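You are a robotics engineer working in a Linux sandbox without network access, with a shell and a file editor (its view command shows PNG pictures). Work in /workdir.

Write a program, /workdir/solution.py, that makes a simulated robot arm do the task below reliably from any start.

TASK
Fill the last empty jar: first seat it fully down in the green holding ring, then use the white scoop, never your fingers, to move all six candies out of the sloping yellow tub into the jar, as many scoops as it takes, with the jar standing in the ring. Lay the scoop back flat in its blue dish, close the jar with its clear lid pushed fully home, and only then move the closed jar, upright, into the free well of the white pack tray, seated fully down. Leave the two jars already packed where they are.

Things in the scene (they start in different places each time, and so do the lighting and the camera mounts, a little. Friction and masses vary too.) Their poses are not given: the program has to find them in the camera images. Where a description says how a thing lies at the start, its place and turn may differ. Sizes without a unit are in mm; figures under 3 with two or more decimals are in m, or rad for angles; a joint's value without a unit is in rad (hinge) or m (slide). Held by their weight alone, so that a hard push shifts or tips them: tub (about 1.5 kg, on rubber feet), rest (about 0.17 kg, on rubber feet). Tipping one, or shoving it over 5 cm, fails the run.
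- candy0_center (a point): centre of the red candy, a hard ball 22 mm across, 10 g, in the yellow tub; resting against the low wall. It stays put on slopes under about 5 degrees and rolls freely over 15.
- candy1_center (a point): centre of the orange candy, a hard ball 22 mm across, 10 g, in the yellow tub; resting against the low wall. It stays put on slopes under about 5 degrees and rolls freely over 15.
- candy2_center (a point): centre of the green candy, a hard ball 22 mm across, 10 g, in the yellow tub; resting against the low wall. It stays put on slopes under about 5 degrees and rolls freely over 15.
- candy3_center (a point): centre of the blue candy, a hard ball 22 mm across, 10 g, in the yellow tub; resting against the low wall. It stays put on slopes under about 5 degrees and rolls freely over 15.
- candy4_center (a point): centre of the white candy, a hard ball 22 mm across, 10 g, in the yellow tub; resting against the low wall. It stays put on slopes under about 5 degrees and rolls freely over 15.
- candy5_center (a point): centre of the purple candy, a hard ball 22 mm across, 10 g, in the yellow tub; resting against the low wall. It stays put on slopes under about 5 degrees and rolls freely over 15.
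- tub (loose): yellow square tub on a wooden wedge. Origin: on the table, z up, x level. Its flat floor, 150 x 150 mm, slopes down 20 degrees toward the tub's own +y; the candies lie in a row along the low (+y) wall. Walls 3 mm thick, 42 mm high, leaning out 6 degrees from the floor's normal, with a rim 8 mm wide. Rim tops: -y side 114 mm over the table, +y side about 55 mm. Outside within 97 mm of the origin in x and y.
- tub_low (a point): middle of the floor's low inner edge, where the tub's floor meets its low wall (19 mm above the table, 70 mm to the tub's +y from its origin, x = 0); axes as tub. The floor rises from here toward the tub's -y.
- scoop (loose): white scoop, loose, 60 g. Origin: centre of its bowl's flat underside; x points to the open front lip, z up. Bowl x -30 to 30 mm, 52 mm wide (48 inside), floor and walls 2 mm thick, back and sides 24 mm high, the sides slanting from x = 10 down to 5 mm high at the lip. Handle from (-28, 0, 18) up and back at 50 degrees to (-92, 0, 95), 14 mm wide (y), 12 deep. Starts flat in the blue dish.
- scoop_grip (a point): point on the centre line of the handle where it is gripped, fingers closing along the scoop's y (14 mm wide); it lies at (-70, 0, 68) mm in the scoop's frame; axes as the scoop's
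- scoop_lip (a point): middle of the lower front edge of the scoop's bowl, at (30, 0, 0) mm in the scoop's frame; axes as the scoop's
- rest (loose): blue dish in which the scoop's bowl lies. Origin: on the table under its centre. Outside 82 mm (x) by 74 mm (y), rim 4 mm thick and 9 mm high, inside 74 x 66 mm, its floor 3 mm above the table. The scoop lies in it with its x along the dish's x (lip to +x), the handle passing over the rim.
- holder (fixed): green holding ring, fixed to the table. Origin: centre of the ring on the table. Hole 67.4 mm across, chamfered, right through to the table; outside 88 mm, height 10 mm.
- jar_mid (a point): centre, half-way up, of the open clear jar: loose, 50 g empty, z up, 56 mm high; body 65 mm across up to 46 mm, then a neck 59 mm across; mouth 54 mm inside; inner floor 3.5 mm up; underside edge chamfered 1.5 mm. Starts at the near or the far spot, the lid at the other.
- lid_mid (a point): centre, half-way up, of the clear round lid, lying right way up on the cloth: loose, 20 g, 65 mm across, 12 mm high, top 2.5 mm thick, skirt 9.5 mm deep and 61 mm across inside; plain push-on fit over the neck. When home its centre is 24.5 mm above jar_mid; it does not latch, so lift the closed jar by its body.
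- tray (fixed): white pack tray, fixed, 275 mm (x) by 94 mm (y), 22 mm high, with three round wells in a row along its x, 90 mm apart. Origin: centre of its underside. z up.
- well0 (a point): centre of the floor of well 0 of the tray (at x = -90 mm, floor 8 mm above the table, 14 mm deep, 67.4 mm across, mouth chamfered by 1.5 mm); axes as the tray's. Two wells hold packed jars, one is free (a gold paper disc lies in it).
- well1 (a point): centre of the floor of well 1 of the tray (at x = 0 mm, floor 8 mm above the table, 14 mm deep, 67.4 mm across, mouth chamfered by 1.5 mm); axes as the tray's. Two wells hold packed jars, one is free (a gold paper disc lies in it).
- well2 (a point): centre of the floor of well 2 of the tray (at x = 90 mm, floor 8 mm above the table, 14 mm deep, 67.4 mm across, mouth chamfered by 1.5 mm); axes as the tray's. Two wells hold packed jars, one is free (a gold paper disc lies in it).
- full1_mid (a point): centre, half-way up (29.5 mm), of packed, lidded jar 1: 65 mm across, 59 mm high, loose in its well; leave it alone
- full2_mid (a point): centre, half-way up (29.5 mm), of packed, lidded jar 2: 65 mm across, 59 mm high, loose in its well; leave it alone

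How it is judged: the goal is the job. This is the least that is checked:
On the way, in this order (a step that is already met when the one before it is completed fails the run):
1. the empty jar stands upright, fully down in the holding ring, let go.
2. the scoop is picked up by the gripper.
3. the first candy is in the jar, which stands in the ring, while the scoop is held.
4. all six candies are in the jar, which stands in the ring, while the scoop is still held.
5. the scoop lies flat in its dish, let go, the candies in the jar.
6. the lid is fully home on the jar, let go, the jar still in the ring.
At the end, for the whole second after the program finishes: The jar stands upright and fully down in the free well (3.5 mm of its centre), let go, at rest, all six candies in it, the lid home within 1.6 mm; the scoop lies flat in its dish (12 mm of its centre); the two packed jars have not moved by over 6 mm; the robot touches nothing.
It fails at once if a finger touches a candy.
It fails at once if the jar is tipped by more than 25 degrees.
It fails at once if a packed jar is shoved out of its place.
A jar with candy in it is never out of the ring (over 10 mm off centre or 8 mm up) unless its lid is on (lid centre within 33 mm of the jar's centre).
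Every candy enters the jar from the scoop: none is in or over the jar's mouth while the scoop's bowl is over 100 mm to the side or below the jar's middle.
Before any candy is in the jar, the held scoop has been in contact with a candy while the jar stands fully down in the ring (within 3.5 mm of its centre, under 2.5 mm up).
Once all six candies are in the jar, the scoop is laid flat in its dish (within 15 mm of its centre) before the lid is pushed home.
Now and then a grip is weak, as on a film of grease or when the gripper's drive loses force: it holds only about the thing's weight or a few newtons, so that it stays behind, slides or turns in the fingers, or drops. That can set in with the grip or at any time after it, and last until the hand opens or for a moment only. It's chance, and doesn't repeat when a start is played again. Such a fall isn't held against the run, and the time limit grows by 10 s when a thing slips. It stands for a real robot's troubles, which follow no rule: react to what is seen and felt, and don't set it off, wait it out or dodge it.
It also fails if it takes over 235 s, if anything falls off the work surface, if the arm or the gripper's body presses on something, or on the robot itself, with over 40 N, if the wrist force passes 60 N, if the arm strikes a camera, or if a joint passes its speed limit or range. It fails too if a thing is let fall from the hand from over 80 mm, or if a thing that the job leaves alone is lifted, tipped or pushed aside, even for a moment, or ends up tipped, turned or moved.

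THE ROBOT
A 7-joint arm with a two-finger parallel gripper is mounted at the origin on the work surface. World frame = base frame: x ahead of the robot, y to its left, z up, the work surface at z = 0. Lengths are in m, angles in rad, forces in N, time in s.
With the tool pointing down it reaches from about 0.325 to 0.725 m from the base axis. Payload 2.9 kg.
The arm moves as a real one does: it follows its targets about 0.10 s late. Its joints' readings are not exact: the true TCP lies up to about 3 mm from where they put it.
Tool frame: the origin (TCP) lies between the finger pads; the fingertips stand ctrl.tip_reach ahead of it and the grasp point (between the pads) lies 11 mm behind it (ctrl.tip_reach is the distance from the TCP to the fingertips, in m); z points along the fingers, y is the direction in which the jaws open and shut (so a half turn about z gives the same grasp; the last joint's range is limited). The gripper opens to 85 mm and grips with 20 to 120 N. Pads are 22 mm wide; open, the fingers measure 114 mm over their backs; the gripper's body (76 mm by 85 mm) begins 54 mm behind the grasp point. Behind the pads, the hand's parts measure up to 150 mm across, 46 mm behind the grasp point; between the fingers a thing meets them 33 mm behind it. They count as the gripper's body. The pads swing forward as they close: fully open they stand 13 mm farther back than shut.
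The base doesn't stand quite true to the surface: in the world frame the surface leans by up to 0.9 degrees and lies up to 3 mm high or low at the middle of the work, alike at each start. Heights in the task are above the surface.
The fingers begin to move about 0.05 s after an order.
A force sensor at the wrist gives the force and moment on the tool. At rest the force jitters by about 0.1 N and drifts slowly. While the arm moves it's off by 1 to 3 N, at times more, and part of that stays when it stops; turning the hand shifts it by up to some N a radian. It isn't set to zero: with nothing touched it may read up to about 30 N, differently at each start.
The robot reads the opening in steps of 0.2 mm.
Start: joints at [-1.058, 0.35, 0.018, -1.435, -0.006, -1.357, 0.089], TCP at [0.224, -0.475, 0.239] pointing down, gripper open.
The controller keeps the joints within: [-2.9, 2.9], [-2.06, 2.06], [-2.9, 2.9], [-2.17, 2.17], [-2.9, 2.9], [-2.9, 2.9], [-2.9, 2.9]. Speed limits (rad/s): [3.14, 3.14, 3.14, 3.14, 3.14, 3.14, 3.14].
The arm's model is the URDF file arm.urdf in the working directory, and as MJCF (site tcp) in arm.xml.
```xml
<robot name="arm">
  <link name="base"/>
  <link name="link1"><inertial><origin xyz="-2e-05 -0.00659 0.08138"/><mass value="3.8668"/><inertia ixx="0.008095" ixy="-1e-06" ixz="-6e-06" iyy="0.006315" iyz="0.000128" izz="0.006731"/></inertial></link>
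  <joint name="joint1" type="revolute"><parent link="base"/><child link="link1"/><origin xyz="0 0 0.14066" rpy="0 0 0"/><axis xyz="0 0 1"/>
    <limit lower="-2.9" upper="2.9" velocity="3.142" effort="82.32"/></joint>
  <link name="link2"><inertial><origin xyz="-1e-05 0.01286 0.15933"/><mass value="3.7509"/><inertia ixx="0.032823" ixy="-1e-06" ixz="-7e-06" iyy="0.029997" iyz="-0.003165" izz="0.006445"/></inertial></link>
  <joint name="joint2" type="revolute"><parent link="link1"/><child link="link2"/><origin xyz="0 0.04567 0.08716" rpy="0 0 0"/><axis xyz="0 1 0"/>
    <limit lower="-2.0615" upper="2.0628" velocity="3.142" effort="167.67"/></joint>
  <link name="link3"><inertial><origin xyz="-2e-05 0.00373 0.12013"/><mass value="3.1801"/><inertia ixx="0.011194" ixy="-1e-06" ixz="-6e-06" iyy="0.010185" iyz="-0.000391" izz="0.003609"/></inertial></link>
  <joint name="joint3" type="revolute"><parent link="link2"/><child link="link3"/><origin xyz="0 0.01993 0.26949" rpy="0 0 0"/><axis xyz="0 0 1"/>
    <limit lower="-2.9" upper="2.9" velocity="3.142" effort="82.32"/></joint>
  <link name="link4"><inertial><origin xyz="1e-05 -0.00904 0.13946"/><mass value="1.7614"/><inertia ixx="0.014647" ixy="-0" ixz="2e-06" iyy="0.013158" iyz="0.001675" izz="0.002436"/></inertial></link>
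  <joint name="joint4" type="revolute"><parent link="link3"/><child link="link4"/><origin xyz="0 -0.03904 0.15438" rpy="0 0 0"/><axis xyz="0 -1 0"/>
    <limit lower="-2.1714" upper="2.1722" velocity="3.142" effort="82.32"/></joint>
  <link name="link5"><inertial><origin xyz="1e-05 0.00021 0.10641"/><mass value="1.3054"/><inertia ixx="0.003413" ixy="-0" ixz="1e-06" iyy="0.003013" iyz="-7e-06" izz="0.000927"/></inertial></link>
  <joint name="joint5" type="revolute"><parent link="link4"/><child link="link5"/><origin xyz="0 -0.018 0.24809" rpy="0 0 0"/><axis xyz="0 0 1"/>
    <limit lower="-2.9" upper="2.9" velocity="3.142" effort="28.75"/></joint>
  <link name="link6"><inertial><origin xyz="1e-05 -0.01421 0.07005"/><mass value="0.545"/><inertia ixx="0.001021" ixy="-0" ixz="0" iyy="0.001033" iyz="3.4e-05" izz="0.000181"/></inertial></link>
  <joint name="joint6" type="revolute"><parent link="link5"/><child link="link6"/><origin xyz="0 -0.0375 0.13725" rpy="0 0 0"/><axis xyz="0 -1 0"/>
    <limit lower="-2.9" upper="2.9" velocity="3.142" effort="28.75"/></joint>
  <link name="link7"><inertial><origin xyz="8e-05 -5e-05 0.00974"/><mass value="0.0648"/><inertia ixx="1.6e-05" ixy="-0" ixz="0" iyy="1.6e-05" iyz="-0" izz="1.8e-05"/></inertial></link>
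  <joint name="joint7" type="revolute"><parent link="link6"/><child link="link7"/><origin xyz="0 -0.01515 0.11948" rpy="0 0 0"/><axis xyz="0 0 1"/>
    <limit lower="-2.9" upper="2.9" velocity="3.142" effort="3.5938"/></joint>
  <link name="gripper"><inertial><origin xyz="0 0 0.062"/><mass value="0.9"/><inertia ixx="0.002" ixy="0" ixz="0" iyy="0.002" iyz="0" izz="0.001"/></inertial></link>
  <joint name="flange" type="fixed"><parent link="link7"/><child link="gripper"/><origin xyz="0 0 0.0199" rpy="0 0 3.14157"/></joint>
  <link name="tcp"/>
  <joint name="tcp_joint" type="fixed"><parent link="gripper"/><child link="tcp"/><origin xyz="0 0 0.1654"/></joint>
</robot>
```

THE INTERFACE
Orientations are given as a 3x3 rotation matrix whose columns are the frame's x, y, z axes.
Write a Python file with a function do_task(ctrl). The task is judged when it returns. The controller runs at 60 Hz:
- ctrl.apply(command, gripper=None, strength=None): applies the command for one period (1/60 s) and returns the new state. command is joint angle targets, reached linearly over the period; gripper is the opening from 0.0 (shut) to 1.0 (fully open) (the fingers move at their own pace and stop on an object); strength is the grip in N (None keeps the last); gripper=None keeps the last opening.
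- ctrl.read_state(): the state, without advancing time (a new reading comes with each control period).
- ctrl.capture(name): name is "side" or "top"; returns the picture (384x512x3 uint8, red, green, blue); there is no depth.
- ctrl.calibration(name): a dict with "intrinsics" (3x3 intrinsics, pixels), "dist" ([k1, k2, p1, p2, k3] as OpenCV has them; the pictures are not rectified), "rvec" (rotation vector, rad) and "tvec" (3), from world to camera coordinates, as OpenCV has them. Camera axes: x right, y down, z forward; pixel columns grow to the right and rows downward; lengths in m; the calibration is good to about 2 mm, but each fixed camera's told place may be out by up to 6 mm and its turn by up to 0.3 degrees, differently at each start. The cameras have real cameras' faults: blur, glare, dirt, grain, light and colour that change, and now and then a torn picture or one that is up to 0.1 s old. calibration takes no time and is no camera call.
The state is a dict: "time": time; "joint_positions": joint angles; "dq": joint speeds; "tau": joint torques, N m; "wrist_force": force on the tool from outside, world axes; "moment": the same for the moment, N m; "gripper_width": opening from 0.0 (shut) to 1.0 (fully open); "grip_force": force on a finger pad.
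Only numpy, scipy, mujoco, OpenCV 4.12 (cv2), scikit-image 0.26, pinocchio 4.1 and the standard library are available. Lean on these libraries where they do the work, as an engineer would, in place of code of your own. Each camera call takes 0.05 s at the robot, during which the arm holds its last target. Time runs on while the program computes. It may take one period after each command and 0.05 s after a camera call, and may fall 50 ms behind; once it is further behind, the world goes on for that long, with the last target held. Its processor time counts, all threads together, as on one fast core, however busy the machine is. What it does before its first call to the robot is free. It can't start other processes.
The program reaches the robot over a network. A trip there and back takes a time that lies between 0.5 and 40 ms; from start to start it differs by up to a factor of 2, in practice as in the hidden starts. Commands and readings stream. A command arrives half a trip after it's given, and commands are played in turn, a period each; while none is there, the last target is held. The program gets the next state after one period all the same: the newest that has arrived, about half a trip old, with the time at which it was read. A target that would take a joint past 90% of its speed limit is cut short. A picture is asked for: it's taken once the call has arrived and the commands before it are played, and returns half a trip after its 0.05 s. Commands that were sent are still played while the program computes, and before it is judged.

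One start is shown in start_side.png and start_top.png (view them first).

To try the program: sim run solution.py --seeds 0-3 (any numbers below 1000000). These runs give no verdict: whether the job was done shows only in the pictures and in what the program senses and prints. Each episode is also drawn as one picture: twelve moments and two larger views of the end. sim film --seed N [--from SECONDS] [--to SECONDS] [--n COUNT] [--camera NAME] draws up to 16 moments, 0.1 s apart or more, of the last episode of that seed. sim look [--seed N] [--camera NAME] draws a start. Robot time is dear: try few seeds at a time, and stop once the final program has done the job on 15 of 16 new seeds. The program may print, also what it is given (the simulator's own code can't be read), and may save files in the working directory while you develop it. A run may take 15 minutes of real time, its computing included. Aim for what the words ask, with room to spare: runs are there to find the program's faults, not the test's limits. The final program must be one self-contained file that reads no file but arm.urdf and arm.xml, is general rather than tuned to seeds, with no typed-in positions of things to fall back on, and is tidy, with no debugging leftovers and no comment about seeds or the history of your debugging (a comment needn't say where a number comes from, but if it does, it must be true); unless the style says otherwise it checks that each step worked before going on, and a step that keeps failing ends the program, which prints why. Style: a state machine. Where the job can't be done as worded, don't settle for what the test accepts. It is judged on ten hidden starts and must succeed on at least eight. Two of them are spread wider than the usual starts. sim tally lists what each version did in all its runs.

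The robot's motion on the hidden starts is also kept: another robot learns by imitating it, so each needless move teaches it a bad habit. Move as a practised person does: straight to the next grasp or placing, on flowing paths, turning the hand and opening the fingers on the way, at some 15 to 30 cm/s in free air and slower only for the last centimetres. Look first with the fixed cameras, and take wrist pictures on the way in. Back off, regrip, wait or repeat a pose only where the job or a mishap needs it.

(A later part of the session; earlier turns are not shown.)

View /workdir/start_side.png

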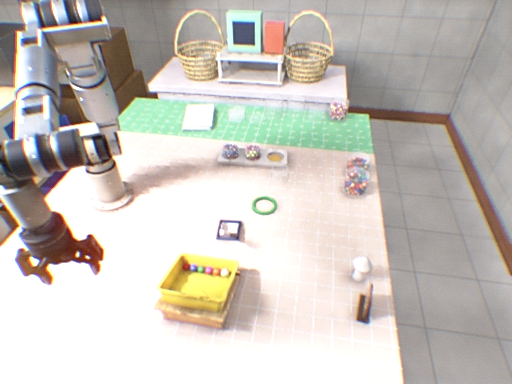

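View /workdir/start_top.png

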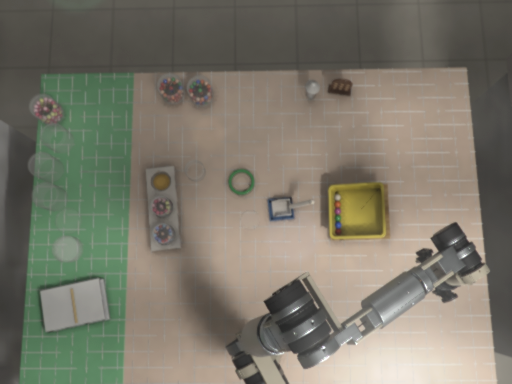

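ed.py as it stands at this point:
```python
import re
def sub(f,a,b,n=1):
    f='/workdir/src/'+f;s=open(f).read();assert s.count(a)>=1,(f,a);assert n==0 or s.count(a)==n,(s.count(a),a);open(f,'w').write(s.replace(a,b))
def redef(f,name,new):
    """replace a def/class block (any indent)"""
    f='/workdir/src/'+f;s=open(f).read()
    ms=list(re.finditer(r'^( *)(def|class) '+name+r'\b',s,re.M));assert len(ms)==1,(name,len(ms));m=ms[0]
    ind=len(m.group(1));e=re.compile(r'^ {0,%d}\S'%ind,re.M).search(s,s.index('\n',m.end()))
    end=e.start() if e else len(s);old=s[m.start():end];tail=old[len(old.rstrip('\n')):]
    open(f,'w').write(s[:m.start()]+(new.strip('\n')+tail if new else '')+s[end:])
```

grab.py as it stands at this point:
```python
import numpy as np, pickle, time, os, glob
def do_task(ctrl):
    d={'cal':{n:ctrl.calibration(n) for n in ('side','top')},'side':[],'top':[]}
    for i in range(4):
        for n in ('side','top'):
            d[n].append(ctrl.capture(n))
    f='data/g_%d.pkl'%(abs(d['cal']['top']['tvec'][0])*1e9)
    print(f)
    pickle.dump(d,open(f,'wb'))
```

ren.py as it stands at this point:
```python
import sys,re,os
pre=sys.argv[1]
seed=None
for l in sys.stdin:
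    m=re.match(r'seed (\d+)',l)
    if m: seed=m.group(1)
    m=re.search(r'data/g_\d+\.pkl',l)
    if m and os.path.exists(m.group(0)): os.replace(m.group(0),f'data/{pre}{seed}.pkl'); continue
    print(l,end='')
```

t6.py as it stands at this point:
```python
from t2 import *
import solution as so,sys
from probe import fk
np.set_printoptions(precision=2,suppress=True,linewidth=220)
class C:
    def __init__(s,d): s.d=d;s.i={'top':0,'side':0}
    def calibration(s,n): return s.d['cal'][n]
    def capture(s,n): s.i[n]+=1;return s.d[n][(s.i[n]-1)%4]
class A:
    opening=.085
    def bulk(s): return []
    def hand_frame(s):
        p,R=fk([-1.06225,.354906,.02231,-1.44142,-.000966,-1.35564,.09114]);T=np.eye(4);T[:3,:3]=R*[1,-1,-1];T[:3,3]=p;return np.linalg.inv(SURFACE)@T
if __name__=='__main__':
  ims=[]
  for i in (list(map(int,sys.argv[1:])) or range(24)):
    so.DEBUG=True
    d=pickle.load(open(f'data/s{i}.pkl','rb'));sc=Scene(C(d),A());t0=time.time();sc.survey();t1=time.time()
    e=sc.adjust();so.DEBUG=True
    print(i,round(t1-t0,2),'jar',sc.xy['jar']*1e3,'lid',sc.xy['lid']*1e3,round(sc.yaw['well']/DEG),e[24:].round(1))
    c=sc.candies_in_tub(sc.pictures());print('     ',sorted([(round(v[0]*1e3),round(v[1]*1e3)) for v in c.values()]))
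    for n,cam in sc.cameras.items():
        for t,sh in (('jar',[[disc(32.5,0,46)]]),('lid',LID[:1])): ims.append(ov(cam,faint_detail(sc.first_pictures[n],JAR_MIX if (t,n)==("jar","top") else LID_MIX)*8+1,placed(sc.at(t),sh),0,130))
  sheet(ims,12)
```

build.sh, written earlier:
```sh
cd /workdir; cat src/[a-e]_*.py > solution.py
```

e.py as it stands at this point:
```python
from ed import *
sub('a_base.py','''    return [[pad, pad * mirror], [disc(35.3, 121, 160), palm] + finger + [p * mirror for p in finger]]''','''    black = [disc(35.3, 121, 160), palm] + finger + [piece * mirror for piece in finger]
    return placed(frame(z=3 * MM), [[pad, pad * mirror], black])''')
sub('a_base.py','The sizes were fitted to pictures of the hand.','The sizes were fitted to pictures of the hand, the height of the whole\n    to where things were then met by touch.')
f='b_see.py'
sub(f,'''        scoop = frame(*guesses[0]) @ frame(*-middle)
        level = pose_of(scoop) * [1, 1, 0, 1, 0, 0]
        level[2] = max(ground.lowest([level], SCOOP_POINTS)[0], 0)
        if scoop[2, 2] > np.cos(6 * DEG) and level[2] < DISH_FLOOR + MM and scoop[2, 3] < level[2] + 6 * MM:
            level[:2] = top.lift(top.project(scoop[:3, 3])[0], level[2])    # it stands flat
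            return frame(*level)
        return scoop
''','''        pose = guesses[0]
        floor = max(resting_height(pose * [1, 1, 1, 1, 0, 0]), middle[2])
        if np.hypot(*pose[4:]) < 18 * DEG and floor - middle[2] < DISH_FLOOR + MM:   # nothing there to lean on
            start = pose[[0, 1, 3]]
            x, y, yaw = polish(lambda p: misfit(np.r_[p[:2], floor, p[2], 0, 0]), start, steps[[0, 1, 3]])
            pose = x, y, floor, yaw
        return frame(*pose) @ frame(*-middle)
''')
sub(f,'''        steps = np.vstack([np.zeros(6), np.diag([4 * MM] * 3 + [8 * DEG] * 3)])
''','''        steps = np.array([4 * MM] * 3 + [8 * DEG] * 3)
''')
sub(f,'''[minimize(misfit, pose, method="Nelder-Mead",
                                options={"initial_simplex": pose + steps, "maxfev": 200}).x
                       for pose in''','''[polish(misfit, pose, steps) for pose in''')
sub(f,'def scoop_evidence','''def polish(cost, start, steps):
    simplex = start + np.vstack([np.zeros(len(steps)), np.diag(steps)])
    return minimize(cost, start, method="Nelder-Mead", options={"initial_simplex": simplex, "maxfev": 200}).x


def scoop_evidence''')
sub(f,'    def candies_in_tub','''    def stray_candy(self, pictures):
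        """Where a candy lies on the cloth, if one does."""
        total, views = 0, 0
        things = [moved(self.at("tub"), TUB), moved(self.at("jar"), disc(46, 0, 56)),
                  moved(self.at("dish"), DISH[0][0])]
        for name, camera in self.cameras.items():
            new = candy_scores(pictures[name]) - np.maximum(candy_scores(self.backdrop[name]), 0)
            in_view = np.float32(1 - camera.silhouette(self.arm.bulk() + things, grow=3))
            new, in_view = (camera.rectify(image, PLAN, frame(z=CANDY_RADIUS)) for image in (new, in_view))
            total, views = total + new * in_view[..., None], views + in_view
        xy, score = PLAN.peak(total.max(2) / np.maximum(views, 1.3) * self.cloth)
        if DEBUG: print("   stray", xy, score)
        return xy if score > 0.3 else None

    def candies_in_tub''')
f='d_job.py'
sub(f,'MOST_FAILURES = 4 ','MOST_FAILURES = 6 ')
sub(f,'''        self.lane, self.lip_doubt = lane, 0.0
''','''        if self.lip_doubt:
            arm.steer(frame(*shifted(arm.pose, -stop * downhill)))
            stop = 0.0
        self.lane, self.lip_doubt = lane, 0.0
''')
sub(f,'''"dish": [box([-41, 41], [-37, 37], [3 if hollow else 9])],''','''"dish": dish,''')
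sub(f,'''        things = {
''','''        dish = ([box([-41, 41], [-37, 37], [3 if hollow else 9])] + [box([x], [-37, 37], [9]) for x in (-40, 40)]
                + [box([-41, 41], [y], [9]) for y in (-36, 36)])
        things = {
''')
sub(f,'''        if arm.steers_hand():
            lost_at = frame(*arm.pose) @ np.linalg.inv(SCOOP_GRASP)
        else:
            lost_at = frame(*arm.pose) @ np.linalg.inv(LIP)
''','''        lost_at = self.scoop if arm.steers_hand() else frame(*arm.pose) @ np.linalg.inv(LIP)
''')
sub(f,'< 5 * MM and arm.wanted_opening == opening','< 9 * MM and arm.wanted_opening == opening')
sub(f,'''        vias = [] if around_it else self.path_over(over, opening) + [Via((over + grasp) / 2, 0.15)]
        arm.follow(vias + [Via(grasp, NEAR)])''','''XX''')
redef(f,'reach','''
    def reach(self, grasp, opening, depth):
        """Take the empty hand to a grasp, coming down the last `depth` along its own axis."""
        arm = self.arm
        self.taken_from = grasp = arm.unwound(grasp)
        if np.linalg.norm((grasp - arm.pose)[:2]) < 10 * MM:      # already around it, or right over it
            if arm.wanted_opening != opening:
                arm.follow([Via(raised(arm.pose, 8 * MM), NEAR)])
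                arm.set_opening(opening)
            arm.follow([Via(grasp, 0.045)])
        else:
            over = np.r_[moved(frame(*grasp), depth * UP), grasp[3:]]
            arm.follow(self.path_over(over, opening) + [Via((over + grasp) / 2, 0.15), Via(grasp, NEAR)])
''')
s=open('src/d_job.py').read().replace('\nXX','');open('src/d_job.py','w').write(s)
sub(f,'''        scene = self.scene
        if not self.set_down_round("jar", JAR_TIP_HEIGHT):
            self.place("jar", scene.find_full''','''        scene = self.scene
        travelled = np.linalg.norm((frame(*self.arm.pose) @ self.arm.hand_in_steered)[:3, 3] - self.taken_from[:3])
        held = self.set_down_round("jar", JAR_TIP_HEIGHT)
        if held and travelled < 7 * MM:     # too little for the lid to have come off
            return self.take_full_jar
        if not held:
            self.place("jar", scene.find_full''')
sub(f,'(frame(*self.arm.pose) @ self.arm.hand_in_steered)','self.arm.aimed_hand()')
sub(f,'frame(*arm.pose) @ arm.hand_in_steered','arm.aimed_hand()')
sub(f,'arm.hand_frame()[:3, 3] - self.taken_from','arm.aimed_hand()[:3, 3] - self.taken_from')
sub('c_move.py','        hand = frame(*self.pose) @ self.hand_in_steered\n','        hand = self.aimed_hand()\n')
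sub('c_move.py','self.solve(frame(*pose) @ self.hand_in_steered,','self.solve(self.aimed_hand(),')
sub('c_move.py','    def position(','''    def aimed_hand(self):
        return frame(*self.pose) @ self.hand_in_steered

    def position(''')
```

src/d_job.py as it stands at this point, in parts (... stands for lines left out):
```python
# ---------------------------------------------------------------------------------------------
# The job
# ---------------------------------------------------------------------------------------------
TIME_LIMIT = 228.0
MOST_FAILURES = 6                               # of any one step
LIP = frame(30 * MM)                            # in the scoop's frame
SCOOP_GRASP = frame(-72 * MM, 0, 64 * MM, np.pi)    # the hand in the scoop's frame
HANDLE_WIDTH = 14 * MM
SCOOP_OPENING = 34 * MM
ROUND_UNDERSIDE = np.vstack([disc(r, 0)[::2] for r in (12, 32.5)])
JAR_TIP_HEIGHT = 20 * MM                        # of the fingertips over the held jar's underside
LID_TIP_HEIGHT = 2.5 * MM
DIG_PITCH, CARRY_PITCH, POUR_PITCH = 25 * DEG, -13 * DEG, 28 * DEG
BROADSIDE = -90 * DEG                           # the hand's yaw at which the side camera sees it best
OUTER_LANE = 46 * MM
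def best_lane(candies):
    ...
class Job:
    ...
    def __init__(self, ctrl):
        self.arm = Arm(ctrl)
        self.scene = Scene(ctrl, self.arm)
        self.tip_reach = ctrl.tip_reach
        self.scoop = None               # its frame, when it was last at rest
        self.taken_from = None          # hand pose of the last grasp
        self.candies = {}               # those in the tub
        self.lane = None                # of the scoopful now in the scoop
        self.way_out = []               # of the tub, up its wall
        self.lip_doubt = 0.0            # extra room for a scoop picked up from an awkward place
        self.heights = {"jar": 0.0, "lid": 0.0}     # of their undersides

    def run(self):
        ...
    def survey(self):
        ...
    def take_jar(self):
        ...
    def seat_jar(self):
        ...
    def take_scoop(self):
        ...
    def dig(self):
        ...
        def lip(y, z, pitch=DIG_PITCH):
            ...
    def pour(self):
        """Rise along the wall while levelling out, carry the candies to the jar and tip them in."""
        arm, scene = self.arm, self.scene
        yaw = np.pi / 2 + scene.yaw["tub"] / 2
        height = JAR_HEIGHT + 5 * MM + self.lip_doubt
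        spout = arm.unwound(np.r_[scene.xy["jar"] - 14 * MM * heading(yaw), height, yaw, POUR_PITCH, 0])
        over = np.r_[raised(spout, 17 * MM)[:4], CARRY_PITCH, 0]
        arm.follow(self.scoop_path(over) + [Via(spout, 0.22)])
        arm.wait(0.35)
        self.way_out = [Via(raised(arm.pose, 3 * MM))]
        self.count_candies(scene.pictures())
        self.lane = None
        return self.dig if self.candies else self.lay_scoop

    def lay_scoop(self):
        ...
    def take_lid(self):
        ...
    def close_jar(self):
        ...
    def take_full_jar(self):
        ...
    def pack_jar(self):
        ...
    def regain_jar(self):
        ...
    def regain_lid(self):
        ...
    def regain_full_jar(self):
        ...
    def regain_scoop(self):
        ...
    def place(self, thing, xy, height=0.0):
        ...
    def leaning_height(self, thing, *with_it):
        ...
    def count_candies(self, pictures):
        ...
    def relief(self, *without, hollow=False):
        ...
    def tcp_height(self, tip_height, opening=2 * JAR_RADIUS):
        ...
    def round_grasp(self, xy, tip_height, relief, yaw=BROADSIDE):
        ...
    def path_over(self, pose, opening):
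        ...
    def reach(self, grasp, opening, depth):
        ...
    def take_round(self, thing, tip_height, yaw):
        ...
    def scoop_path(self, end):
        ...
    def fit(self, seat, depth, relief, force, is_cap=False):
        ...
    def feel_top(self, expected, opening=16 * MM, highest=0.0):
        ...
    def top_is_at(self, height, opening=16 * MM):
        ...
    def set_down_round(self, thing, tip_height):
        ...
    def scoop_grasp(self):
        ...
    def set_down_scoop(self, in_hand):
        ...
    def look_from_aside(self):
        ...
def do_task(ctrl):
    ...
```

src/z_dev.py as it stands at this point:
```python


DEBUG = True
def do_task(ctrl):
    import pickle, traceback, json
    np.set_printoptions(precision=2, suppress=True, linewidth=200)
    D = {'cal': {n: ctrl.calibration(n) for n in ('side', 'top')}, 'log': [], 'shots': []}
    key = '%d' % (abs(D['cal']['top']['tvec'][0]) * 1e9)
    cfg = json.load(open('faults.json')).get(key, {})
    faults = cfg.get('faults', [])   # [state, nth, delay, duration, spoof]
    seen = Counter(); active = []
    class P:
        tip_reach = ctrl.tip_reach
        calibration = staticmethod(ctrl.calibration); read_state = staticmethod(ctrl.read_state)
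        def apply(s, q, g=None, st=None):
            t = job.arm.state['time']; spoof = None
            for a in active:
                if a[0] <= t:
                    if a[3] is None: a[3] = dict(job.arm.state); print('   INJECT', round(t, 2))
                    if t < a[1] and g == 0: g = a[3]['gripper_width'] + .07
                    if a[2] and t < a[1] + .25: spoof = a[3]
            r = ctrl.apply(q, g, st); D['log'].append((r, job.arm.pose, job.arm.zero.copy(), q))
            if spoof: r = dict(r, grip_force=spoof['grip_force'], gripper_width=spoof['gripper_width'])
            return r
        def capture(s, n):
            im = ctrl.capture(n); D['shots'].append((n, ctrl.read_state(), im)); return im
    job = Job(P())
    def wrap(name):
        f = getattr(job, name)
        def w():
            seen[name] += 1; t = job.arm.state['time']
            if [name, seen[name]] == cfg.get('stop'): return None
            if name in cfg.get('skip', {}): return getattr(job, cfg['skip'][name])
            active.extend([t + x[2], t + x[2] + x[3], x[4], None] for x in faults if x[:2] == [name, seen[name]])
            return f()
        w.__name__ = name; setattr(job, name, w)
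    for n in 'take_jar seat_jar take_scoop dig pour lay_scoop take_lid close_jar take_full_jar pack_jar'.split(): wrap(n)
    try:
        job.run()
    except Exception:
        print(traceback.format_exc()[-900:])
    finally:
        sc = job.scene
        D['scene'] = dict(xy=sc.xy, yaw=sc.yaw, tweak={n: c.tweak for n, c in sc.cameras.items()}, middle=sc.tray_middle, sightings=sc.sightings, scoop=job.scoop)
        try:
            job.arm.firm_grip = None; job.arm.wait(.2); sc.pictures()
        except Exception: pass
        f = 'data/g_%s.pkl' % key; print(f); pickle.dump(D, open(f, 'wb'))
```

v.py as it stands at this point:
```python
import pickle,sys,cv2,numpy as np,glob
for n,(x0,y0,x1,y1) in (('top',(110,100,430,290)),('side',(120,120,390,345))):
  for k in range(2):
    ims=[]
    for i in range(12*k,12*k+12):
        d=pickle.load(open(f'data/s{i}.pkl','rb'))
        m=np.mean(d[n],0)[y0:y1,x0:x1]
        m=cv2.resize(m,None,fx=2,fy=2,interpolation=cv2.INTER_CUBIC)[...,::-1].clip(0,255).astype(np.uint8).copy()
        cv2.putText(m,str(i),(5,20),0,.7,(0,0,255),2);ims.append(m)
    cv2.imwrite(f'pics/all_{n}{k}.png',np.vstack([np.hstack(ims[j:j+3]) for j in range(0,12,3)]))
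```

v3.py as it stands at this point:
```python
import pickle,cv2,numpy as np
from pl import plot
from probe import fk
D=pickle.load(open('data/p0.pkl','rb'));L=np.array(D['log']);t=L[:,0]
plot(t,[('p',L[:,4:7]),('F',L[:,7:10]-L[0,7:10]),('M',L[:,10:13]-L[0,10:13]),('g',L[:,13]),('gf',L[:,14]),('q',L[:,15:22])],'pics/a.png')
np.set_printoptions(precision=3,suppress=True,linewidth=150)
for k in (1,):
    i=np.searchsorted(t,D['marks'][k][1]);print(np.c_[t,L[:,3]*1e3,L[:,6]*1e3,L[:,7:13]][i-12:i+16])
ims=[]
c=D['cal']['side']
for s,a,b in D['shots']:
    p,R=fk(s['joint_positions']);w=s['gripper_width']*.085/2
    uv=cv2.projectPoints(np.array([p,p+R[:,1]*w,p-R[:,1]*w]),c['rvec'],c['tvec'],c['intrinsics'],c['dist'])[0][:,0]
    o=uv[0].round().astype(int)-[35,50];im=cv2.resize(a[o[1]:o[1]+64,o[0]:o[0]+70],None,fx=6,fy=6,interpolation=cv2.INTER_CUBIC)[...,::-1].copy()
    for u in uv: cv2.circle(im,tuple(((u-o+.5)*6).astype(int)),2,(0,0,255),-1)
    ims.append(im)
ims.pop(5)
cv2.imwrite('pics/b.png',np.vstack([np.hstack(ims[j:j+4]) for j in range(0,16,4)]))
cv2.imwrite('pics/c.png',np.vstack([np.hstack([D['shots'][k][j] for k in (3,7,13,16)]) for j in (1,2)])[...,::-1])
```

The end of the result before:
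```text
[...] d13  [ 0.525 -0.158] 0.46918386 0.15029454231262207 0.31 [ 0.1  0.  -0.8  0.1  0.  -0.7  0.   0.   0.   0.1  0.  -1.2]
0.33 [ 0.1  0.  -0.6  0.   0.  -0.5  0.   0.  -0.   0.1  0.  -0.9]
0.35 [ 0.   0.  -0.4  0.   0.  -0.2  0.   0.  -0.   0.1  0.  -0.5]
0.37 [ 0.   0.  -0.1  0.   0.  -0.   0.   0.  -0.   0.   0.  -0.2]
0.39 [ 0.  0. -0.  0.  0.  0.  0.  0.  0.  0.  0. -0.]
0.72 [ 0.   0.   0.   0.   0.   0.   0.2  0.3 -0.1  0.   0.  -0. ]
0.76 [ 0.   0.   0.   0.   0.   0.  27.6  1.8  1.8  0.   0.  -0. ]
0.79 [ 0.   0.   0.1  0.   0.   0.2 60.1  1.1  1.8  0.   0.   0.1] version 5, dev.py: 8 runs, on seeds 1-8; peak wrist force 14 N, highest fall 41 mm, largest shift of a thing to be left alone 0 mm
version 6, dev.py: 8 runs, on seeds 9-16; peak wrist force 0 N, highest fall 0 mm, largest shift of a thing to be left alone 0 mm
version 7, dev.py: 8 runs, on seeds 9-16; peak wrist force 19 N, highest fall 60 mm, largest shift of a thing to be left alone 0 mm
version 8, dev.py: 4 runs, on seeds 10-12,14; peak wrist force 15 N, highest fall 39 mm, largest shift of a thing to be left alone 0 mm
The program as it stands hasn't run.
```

```bash
cd /workdir; sim tally | head -5; cat > e.py <<'E'
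from ed import *
f='b_see.py'
sub(f,'def stray_candy(self, pictures):','def stray_candy(self, pictures, scoop):')
sub(f,'''moved(self.at("jar"), disc(46, 0, 56)),
                  moved(self.at("dish"), DISH[0][0])]''','''moved(self.at("ring"), disc(46, 0, 56)),
                  moved(self.at("dish"), DISH[0][0]), moved(scoop, SCOOP_POINTS),
                  moved(self.at("well"), box(np.add((-138, 138), 90 * self.tray_middle), (-40, 40), (22, 67)))]''')
sub(f,'score > 0.3 else None','score > 0.33 else None')
f='d_job.py'
sub(f,'''        self.count_candies(scene.pictures())
        self.lane = None
        return self.dig if self.candies else self.lay_scoop
''','''        return self.check_candies

    def check_candies(self):
        """See what is left in the tub. Once it is empty, all six are in the jar unless one was spilt."""
        pictures = self.scene.pictures()
        self.count_candies(pictures)
        self.lane = None
        if self.candies:
            self.scoopfuls += 1
            if self.scoopfuls > MOST_SCOOPFULS:
                raise Trouble("the last candies will not come out of the tub")
            return self.dig
        if self.scene.stray_candy(pictures, frame(*self.arm.pose) @ np.linalg.inv(LIP)) is not None:
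            raise Trouble("a candy lies on the cloth, where the scoop cannot get under it")
        return self.lay_scoop
''')
sub(f,'LIP = frame(30','MOST_SCOOPFULS = 14\nLIP = frame(30')
sub(f,'        self.lane = None                #','        self.scoopfuls = 0\n        self.lane = None                #')
sub('z_dev.py','''job.arm.wait(.2); sc.pictures()
        except Exception: pass''','''job.arm.wait(.2); sc.pictures()
            if job.heights['jar'] == WELL_FLOOR:
                print('AUDIT'); job.feel_top(WELL_FLOOR + CLOSED_HEIGHT); job.look_from_aside()
        except Exception as e: print(repr(e))''')
E
python3 e.py; sh build.sh; export OMP_NUM_THREADS=1 OPENBLAS_NUM_THREADS=1; echo '{}' > faults.json
sim run grab.py --seeds 24-71 | python3 ren.py s | tail -1
cat > t13.py <<'E'
from t6 import *
import io,contextlib
C.read_state=lambda s:None
ims=[]
for i in range(24,72):
    d=pickle.load(open(f'data/s{i}.pkl','rb'));sc=Scene(C(d),A());so.DEBUG=True;b=io.StringIO()
    try:
        with contextlib.redirect_stdout(b): P=sc.survey();c=sc.candies_in_tub(P,range(6))
    except Trouble as e: print(i,'FAIL',e,b.getvalue());continue
    import re
    print(i,len(c),re.sub(r'array\(\[.*?\]\),|np.float32|(?<=\d\.\d\d)\d+|[()\n]','',b.getvalue()),round(np.abs(sc.adjust()).max(),1),round(sc.yaw['dish']/DEG),round(sc.yaw['tub']/DEG),round(sc.yaw['well']/DEG))
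    im=(cv2.resize(P['top'][95:295,90:430],None,fx=1.4,fy=1.4)[...,::-1]*150).clip(0,255).astype(np.uint8);cam=sc.cameras['top']
    for t,p in (('jar',disc(33,0,50)),('lid',disc(33,8)),('ring',disc(46,8)),('dish',HANDLE),('tub',TUB),('well',disc(34,22)),('well',box(np.add((-138,138),90*sc.tray_middle),(-47,47),[22]))):
        cv2.polylines(im,[cv2.convexHull(((cam.project(moved(sc.at(t),p))-[90,95]+.5)*1.4).astype(np.int32))],True,(255,0,0) if t=='lid' else (0,0,255))
    cv2.putText(im,str(i),(5,20),0,.6,(0,0,0),2);ims.append(im)
sheet(ims[:24],4);sheet(ims[24:],4,'pics/c.png')
E
python3 t13.py
```

```text
version 1, grab.py: 2 runs, on seeds 0-1; peak wrist force 1 N, highest fall 0 mm, largest shift of a thing to be left alone 0 mm
version 2, grab.py: 22 runs, on seeds 2-23; peak wrist force 1 N, highest fall 0 mm, largest shift of a thing to be left alone 0 mm
version 3, probe.py: 1 runs, on seeds 0; peak wrist force 15 N, highest fall 0 mm, largest shift of a thing to be left alone 0 mm
version 4, dev.py: 1 runs, on seeds 0; peak wrist force 14 N, highest fall 23 mm, largest shift of a thing to be left alone 0 mm
version 5, dev.py: 8 runs, on seeds 1-8; peak wrist force 14 N, highest fall 41 mm, largest shift of a thing to be left alone 0 mm
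48 run
24 6    hand [0.48 2.65] 0.81  jar [ 0.98,  0.62]  lid [0.69 0.19] 1.40 [0.92]  0.83  0.58[0.51 0.55 0.54 0.55 0.46 0.57] 1.3 81 -25 6
25 6    hand [ 1.67 -2.54] 0.8  jar [ 0.98,  0.65]  lid [0.34 0.26] 1.16 [0.87]  0.70  0.59[0.47 0.56 0.47 0.53 0.46 0.58] 1.1 74 13 3
26 6    hand [1.8  1.15] 0.78  jar [ 0.98,  0.75]  lid [0.5 0.1] 0.92 [0.92]  0.62  0.57[0.47 0.58 0.41 0.49 0.39 0.55] 1.3 92 5 2
27 6    hand [ 1.08 -0.47] 0.8  jar [ 0.99,  0.53]  lid [0.54 0.16] 1.37 [0.94]  0.66  0.62[0.5  0.55 0.36 0.34 0.46 0.55] 1.9 99 -17 -4
28 6    hand [ 2.01 -1.43] 0.8  jar [ 0.99,  0.60]  lid [0.67 0.2 ] 1.28 [0.94]  0.64  0.52[0.5  0.58 0.37 0.48 0.43 0.56] 1.6 89 -14 6
29 6    hand [ 1.45 -0.6 ] 0.85  jar [ 0.99,  0.56]  lid [0.45 0.19] 1.33 [0.91]  0.63  0.57[0.47 0.55 0.35 0.49 0.38 0.53] 1.7 91 -20 10
30 6    hand [ 1.82 -0.06] 0.83  jar [ 0.99,  0.90]  lid [0.69 0.09] 1.42 [0.97]  0.72  0.46[0.43 0.58 0.48 0.53 0.43 0.59] 1.1 73 6 4
31 6    hand [-2.51  0.32] 0.81  jar [ 0.81,  0.93]  lid [0.44 0.13] 0.95 [0.77]  0.88  0.72[0.48 0.56 0.43 0.49 0.39 0.58] 2.0 96 4 0
32 6    hand [ 1.99 -1.52] 0.82  jar [ 0.94,  0.67]  lid [0.72 0.08] 1.46 [0.97]  0.68  0.55[0.45 0.54 0.53 0.58 0.53 0.55] 1.7 93 -40 4
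33 6    hand [1.04 1.1 ] 0.81  jar [ 0.97,  0.81]  lid [0.69 0.06] 1.46 [0.98]  0.69  0.57[0.43 0.59 0.53 0.57 0.47 0.58] 1.7 93 -21 2
34 6    hand [ 2.05 -2.15] 0.78  jar [ 0.98,  0.68]  lid [0.43 0.12] 1.21 [0.81]  0.64  0.56[0.42 0.56 0.48 0.53 0.41 0.57] 1.8 80 11 0
35 6    hand [1.02 0.76] 0.84  jar [ 0.99,  0.88]  lid [0.58 0.18] 1.31 [0.89]  0.66  0.59[0.41 0.58 0.49 0.57 0.48 0.37] 2.1 72 39 10
36 6    hand [-1.71 -1.31] 0.81  jar [ 0.99,  0.65]  lid [0.61 0.05] 1.41 [0.95]  0.70  0.64[0.5  0.59 0.49 0.55 0.44 0.49] 1.2 71 -15 12
37 6    hand [ 0.9  -0.15] 0.81  jar [ 0.98,  0.62]  lid [0.61 0.15] 1.38 [0.92]  0.58  0.47[0.54 0.61 0.41 0.54 0.46 0.51] 1.1 79 7 -7
38 6    hand [ 1.5  -2.07] 0.8  jar [ 0.96,  0.62]  lid [0.66 0.07] 1.42 [0.97]  0.61  0.57[0.5  0.53 0.47 0.55 0.42 0.56] 1.4 73 -21 -6
39 6    hand [2.99 0.86] 0.79  jar [ 0.99,  0.63]  lid [0.49 0.14] 1.24 [0.83]  0.67  0.59[0.53 0.6  0.54 0.55 0.44 0.59] 1.5 -158 -13 6
40 6    hand [ 2.95 -2.83] 0.83  jar [ 0.96,  0.65]  lid [0.4  0.15] 1.28 [0.84]  0.62  0.56[0.51 0.59 0.5  0.54 0.46 0.54] 1.7 79 17 -6
41 6    hand [-1.77  0.49] 0.63  jar [ 0.98,  0.64]  lid [0.69 0.2 ] 1.36 [0.92]  0.63  0.57[0.5  0.58 0.49 0.54 0.4  0.58] 1.4 75 17 -4
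42 6    hand [ 1.94 -1.59] 0.8  jar [ 0.99,  0.77]  lid [0.45 0.06] 1.21 [0.87]  0.74  0.58[0.47 0.6  0.46 0.54 0.39 0.57] 1.0 86 21 7
43 6    hand [3.22 0.48] 0.82  jar [ 0.99,  0.72]  lid [0.46 0.16] 1.32 [0.89]  0.68  0.51[0.5  0.58 0.54 0.57 0.45 0.53] 1.6 88 30 -6
44 6    hand [-0.3   1.61] 0.61  jar [ 0.99,  0.59]  lid [0.68 0.23] 1.39 [0.93]  0.64  0.57[0.49 0.6  0.56 0.5  0.47 0.55] 0.9 77 -19 2
45 6    hand [ 0.24 -0.28] 0.8  jar [ 0.98,  0.69]  lid [0.58 0.14] 0.88 [0.87]  0.63  0.56[0.43 0.56 0.53 0.57 0.41 0.49] 2.4 81 14 -3
46 6    hand [ 2.22 -1.91] 0.76  jar [ 0.97,  0.92]  lid [0.64 0.16] 1.12 [0.96]  0.84  0.62[0.53 0.56 0.53 0.59 0.5  0.61] 1.3 87 1 0
47 6    hand [ 1.73 -0.32] 0.83  jar [ 0.98,  0.56]  lid [0.54 0.21] 1.31 [0.87]  0.73  0.60[0.51 0.52 0.5  0.56 0.47 0.58] 1.2 106 -43 3
48 6    hand [ 0.15 -1.33] 0.77  jar [ 0.99,  0.78]  lid [0.62 0.13] 1.37 [0.91]  0.63  0.58[0.5  0.56 0.5  0.55 0.48 0.53] 1.2 98 -2 12
49 6    hand [1.38 0.94] 0.82  jar [ 0.99,  0.60]  lid [0.46 0.2 ] 1.32 [0.89]  0.76  0.61[0.46 0.59 0.54 0.54 0.48 0.54] 3.2 98 -19 -3
50 6    hand [1.1  1.21] 0.82  jar [ 0.99,  0.84]  lid [0.35 0.25] 1.24 [0.95]  0.75  0.58[0.46 0.55 0.42 0.56 0.48 0.58] 1.8 93 22 0
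51 6    hand [-2.71  0.98] 0.74  jar [ 0.98,  0.68]  lid [0.4  0.14] 1.07 [0.86]  0.69  0.56[0.53 0.55 0.54 0.59 0.45 0.56] 6.6 98 -11 2
52 6    hand [ 4.25 -0.83] 0.81  jar [ 0.98,  0.95]  lid [0.69 0.09] 1.37 [0.96]  0.59  0.51[0.44 0.55 0.47 0.51 0.47 0.59] 1.3 93 -34 0
53 6    hand [ 0.1  -1.85] 0.83  jar [ 0.99,  0.52]  lid [0.41 0.24] 1.30 [0.95]  0.63  0.53[0.44 0.6  0.49 0.51 0.4  0.6 ] 1.3 96 -10 9
54 6    hand [ 1.2  -1.48] 0.8  jar [ 0.93,  0.69]  lid [0.4  0.22] 1.36 [0.96]  0.69  0.56[0.48 0.59 0.54 0.47 0.45 0.57] 1.6 73 -4 -6
55 6    hand [ 0.53 -1.36] 0.84  jar [ 0.99,  0.75]  lid [0.39 0.2 ] 1.26 [0.85]  0.63  0.59[0.46 0.56 0.51 0.52 0.42 0.53] 1.4 80 7 4
56 6    hand [1.18 1.5 ] 0.84  jar [ 0.97,  0.54]  lid [0.55 0.09] 1.37 [0.88]  0.67  0.57[0.48 0.57 0.47 0.53 0.41 0.55] 1.2 71 -6 7
57 6    hand [0.21 1.05] 0.84  jar [ 0.99,  0.77]  lid [0.67 0.22] 1.39 [0.94]  0.63  0.56[0.47 0.58 0.56 0.57 0.39 0.59] 1.1 77 -26 12
58 6    hand [3.05 0.72] 0.84  jar [ 0.99,  0.74]  lid [0.61 0.09] 1.45 [0.97]  0.78  0.62[0.45 0.54 0.42 0.53 0.38 0.56] 1.1 101 -22 -6
59 6    hand [ 2.23 -1.53] 0.82  jar [ 0.99,  0.50]  lid [0.47 0.26] 1.20 [0.84]  0.73  0.64[0.53 0.59 0.52 0.58 0.42 0.53] 1.0 106 -11 0
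60 6    hand [-0.76  0.98] 0.82  jar [ 0.99,  0.78]  lid [0.43 0.23] 1.30 [0.9]  0.72  0.65[0.51 0.59 0.49 0.56 0.52 0.6 ] 1.5 76 22 0
61 6    hand [-1.74  0.66] 0.82  jar [ 1.0,  0.70]  lid [0.48 0.13] 1.24 [0.88]  0.67  0.57[0.56 0.56 0.58 0.58 0.54 0.56] 2.0 82 0 2
62 6    hand [0.08 0.51] 0.84  jar [ 0.96,  0.79]  lid [0.5  0.21] 1.35 [0.91]  0.81  0.60[0.51 0.55 0.55 0.53 0.47 0.29] 1.3 91 -15 2
63 6    hand [-2.53 -2.28] 0.82  jar [ 0.99,  0.63]  lid [0.54 0.03] 1.36 [0.87]  0.76  0.56[0.47 0.56 0.53 0.56 0.47 0.53] 1.9 96 9 0
64 6    hand [-1.04  1.23] 0.83  jar [ 0.99,  0.62]  lid [0.38 0.18] 1.28 [0.81]  0.62  0.49[0.47 0.57 0.47 0.56 0.41 0.51] 1.2 102 23 3
65 6    hand [-0.15  0.58] 0.82  jar [ 0.99,  0.77]  lid [0.62 0.11] 1.17 [0.79]  0.69  0.63[0.47 0.56 0.52 0.55 0.45 0.58] 1.1 -177 -13 -4
66 6    hand [3.1  0.33] 0.84  jar [ 0.99,  0.67]  lid [0.51 0.23] 1.23 [0.9]  0.71  0.54[0.45 0.58 0.45 0.53 0.38 0.54] 1.3 92 -3 3
67 6    hand [-0.68  0.8 ] 0.83  jar [ 0.99,  0.75]  lid [0.41 0.19] 1.16 [0.73]  0.67  0.52[0.57 0.59 0.56 0.58 0.51 0.55] 1.2 84 7 -7
68 6    hand [ 2.47 -1.13] 0.79  jar [ 0.98,  0.72]  lid [0.57 0.07] 1.21 [0.83]  0.74  0.60[0.27 0.53 0.41 0.47 0.3  0.59] 1.8 78 -4 -6
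69 6    hand [3.11 1.03] 0.84  jar [ 0.99,  0.69]  lid [0.68 0.21] 1.24 [0.89]  0.71  0.59[0.5  0.53 0.46 0.55 0.51 0.59] 2.0 88 -20 6
70 6    hand [ 3.06 -1.47] 0.84  jar [ 0.96,  0.77]  lid [0.55 0.24] 1.26 [0.92]  0.69  0.52[0.53 0.59 0.51 0.56 0.45 0.6 ] 1.4 103 16 7
71 6    hand [ 0.34 -0.01] 0.79  jar [ 0.99,  0.82]  lid [0.44 0.24] 0.88 [0.89]  0.58  0.57[0.27 0.52 0.27 0.29 0.28 0.42] 3.5 76 6 7
```

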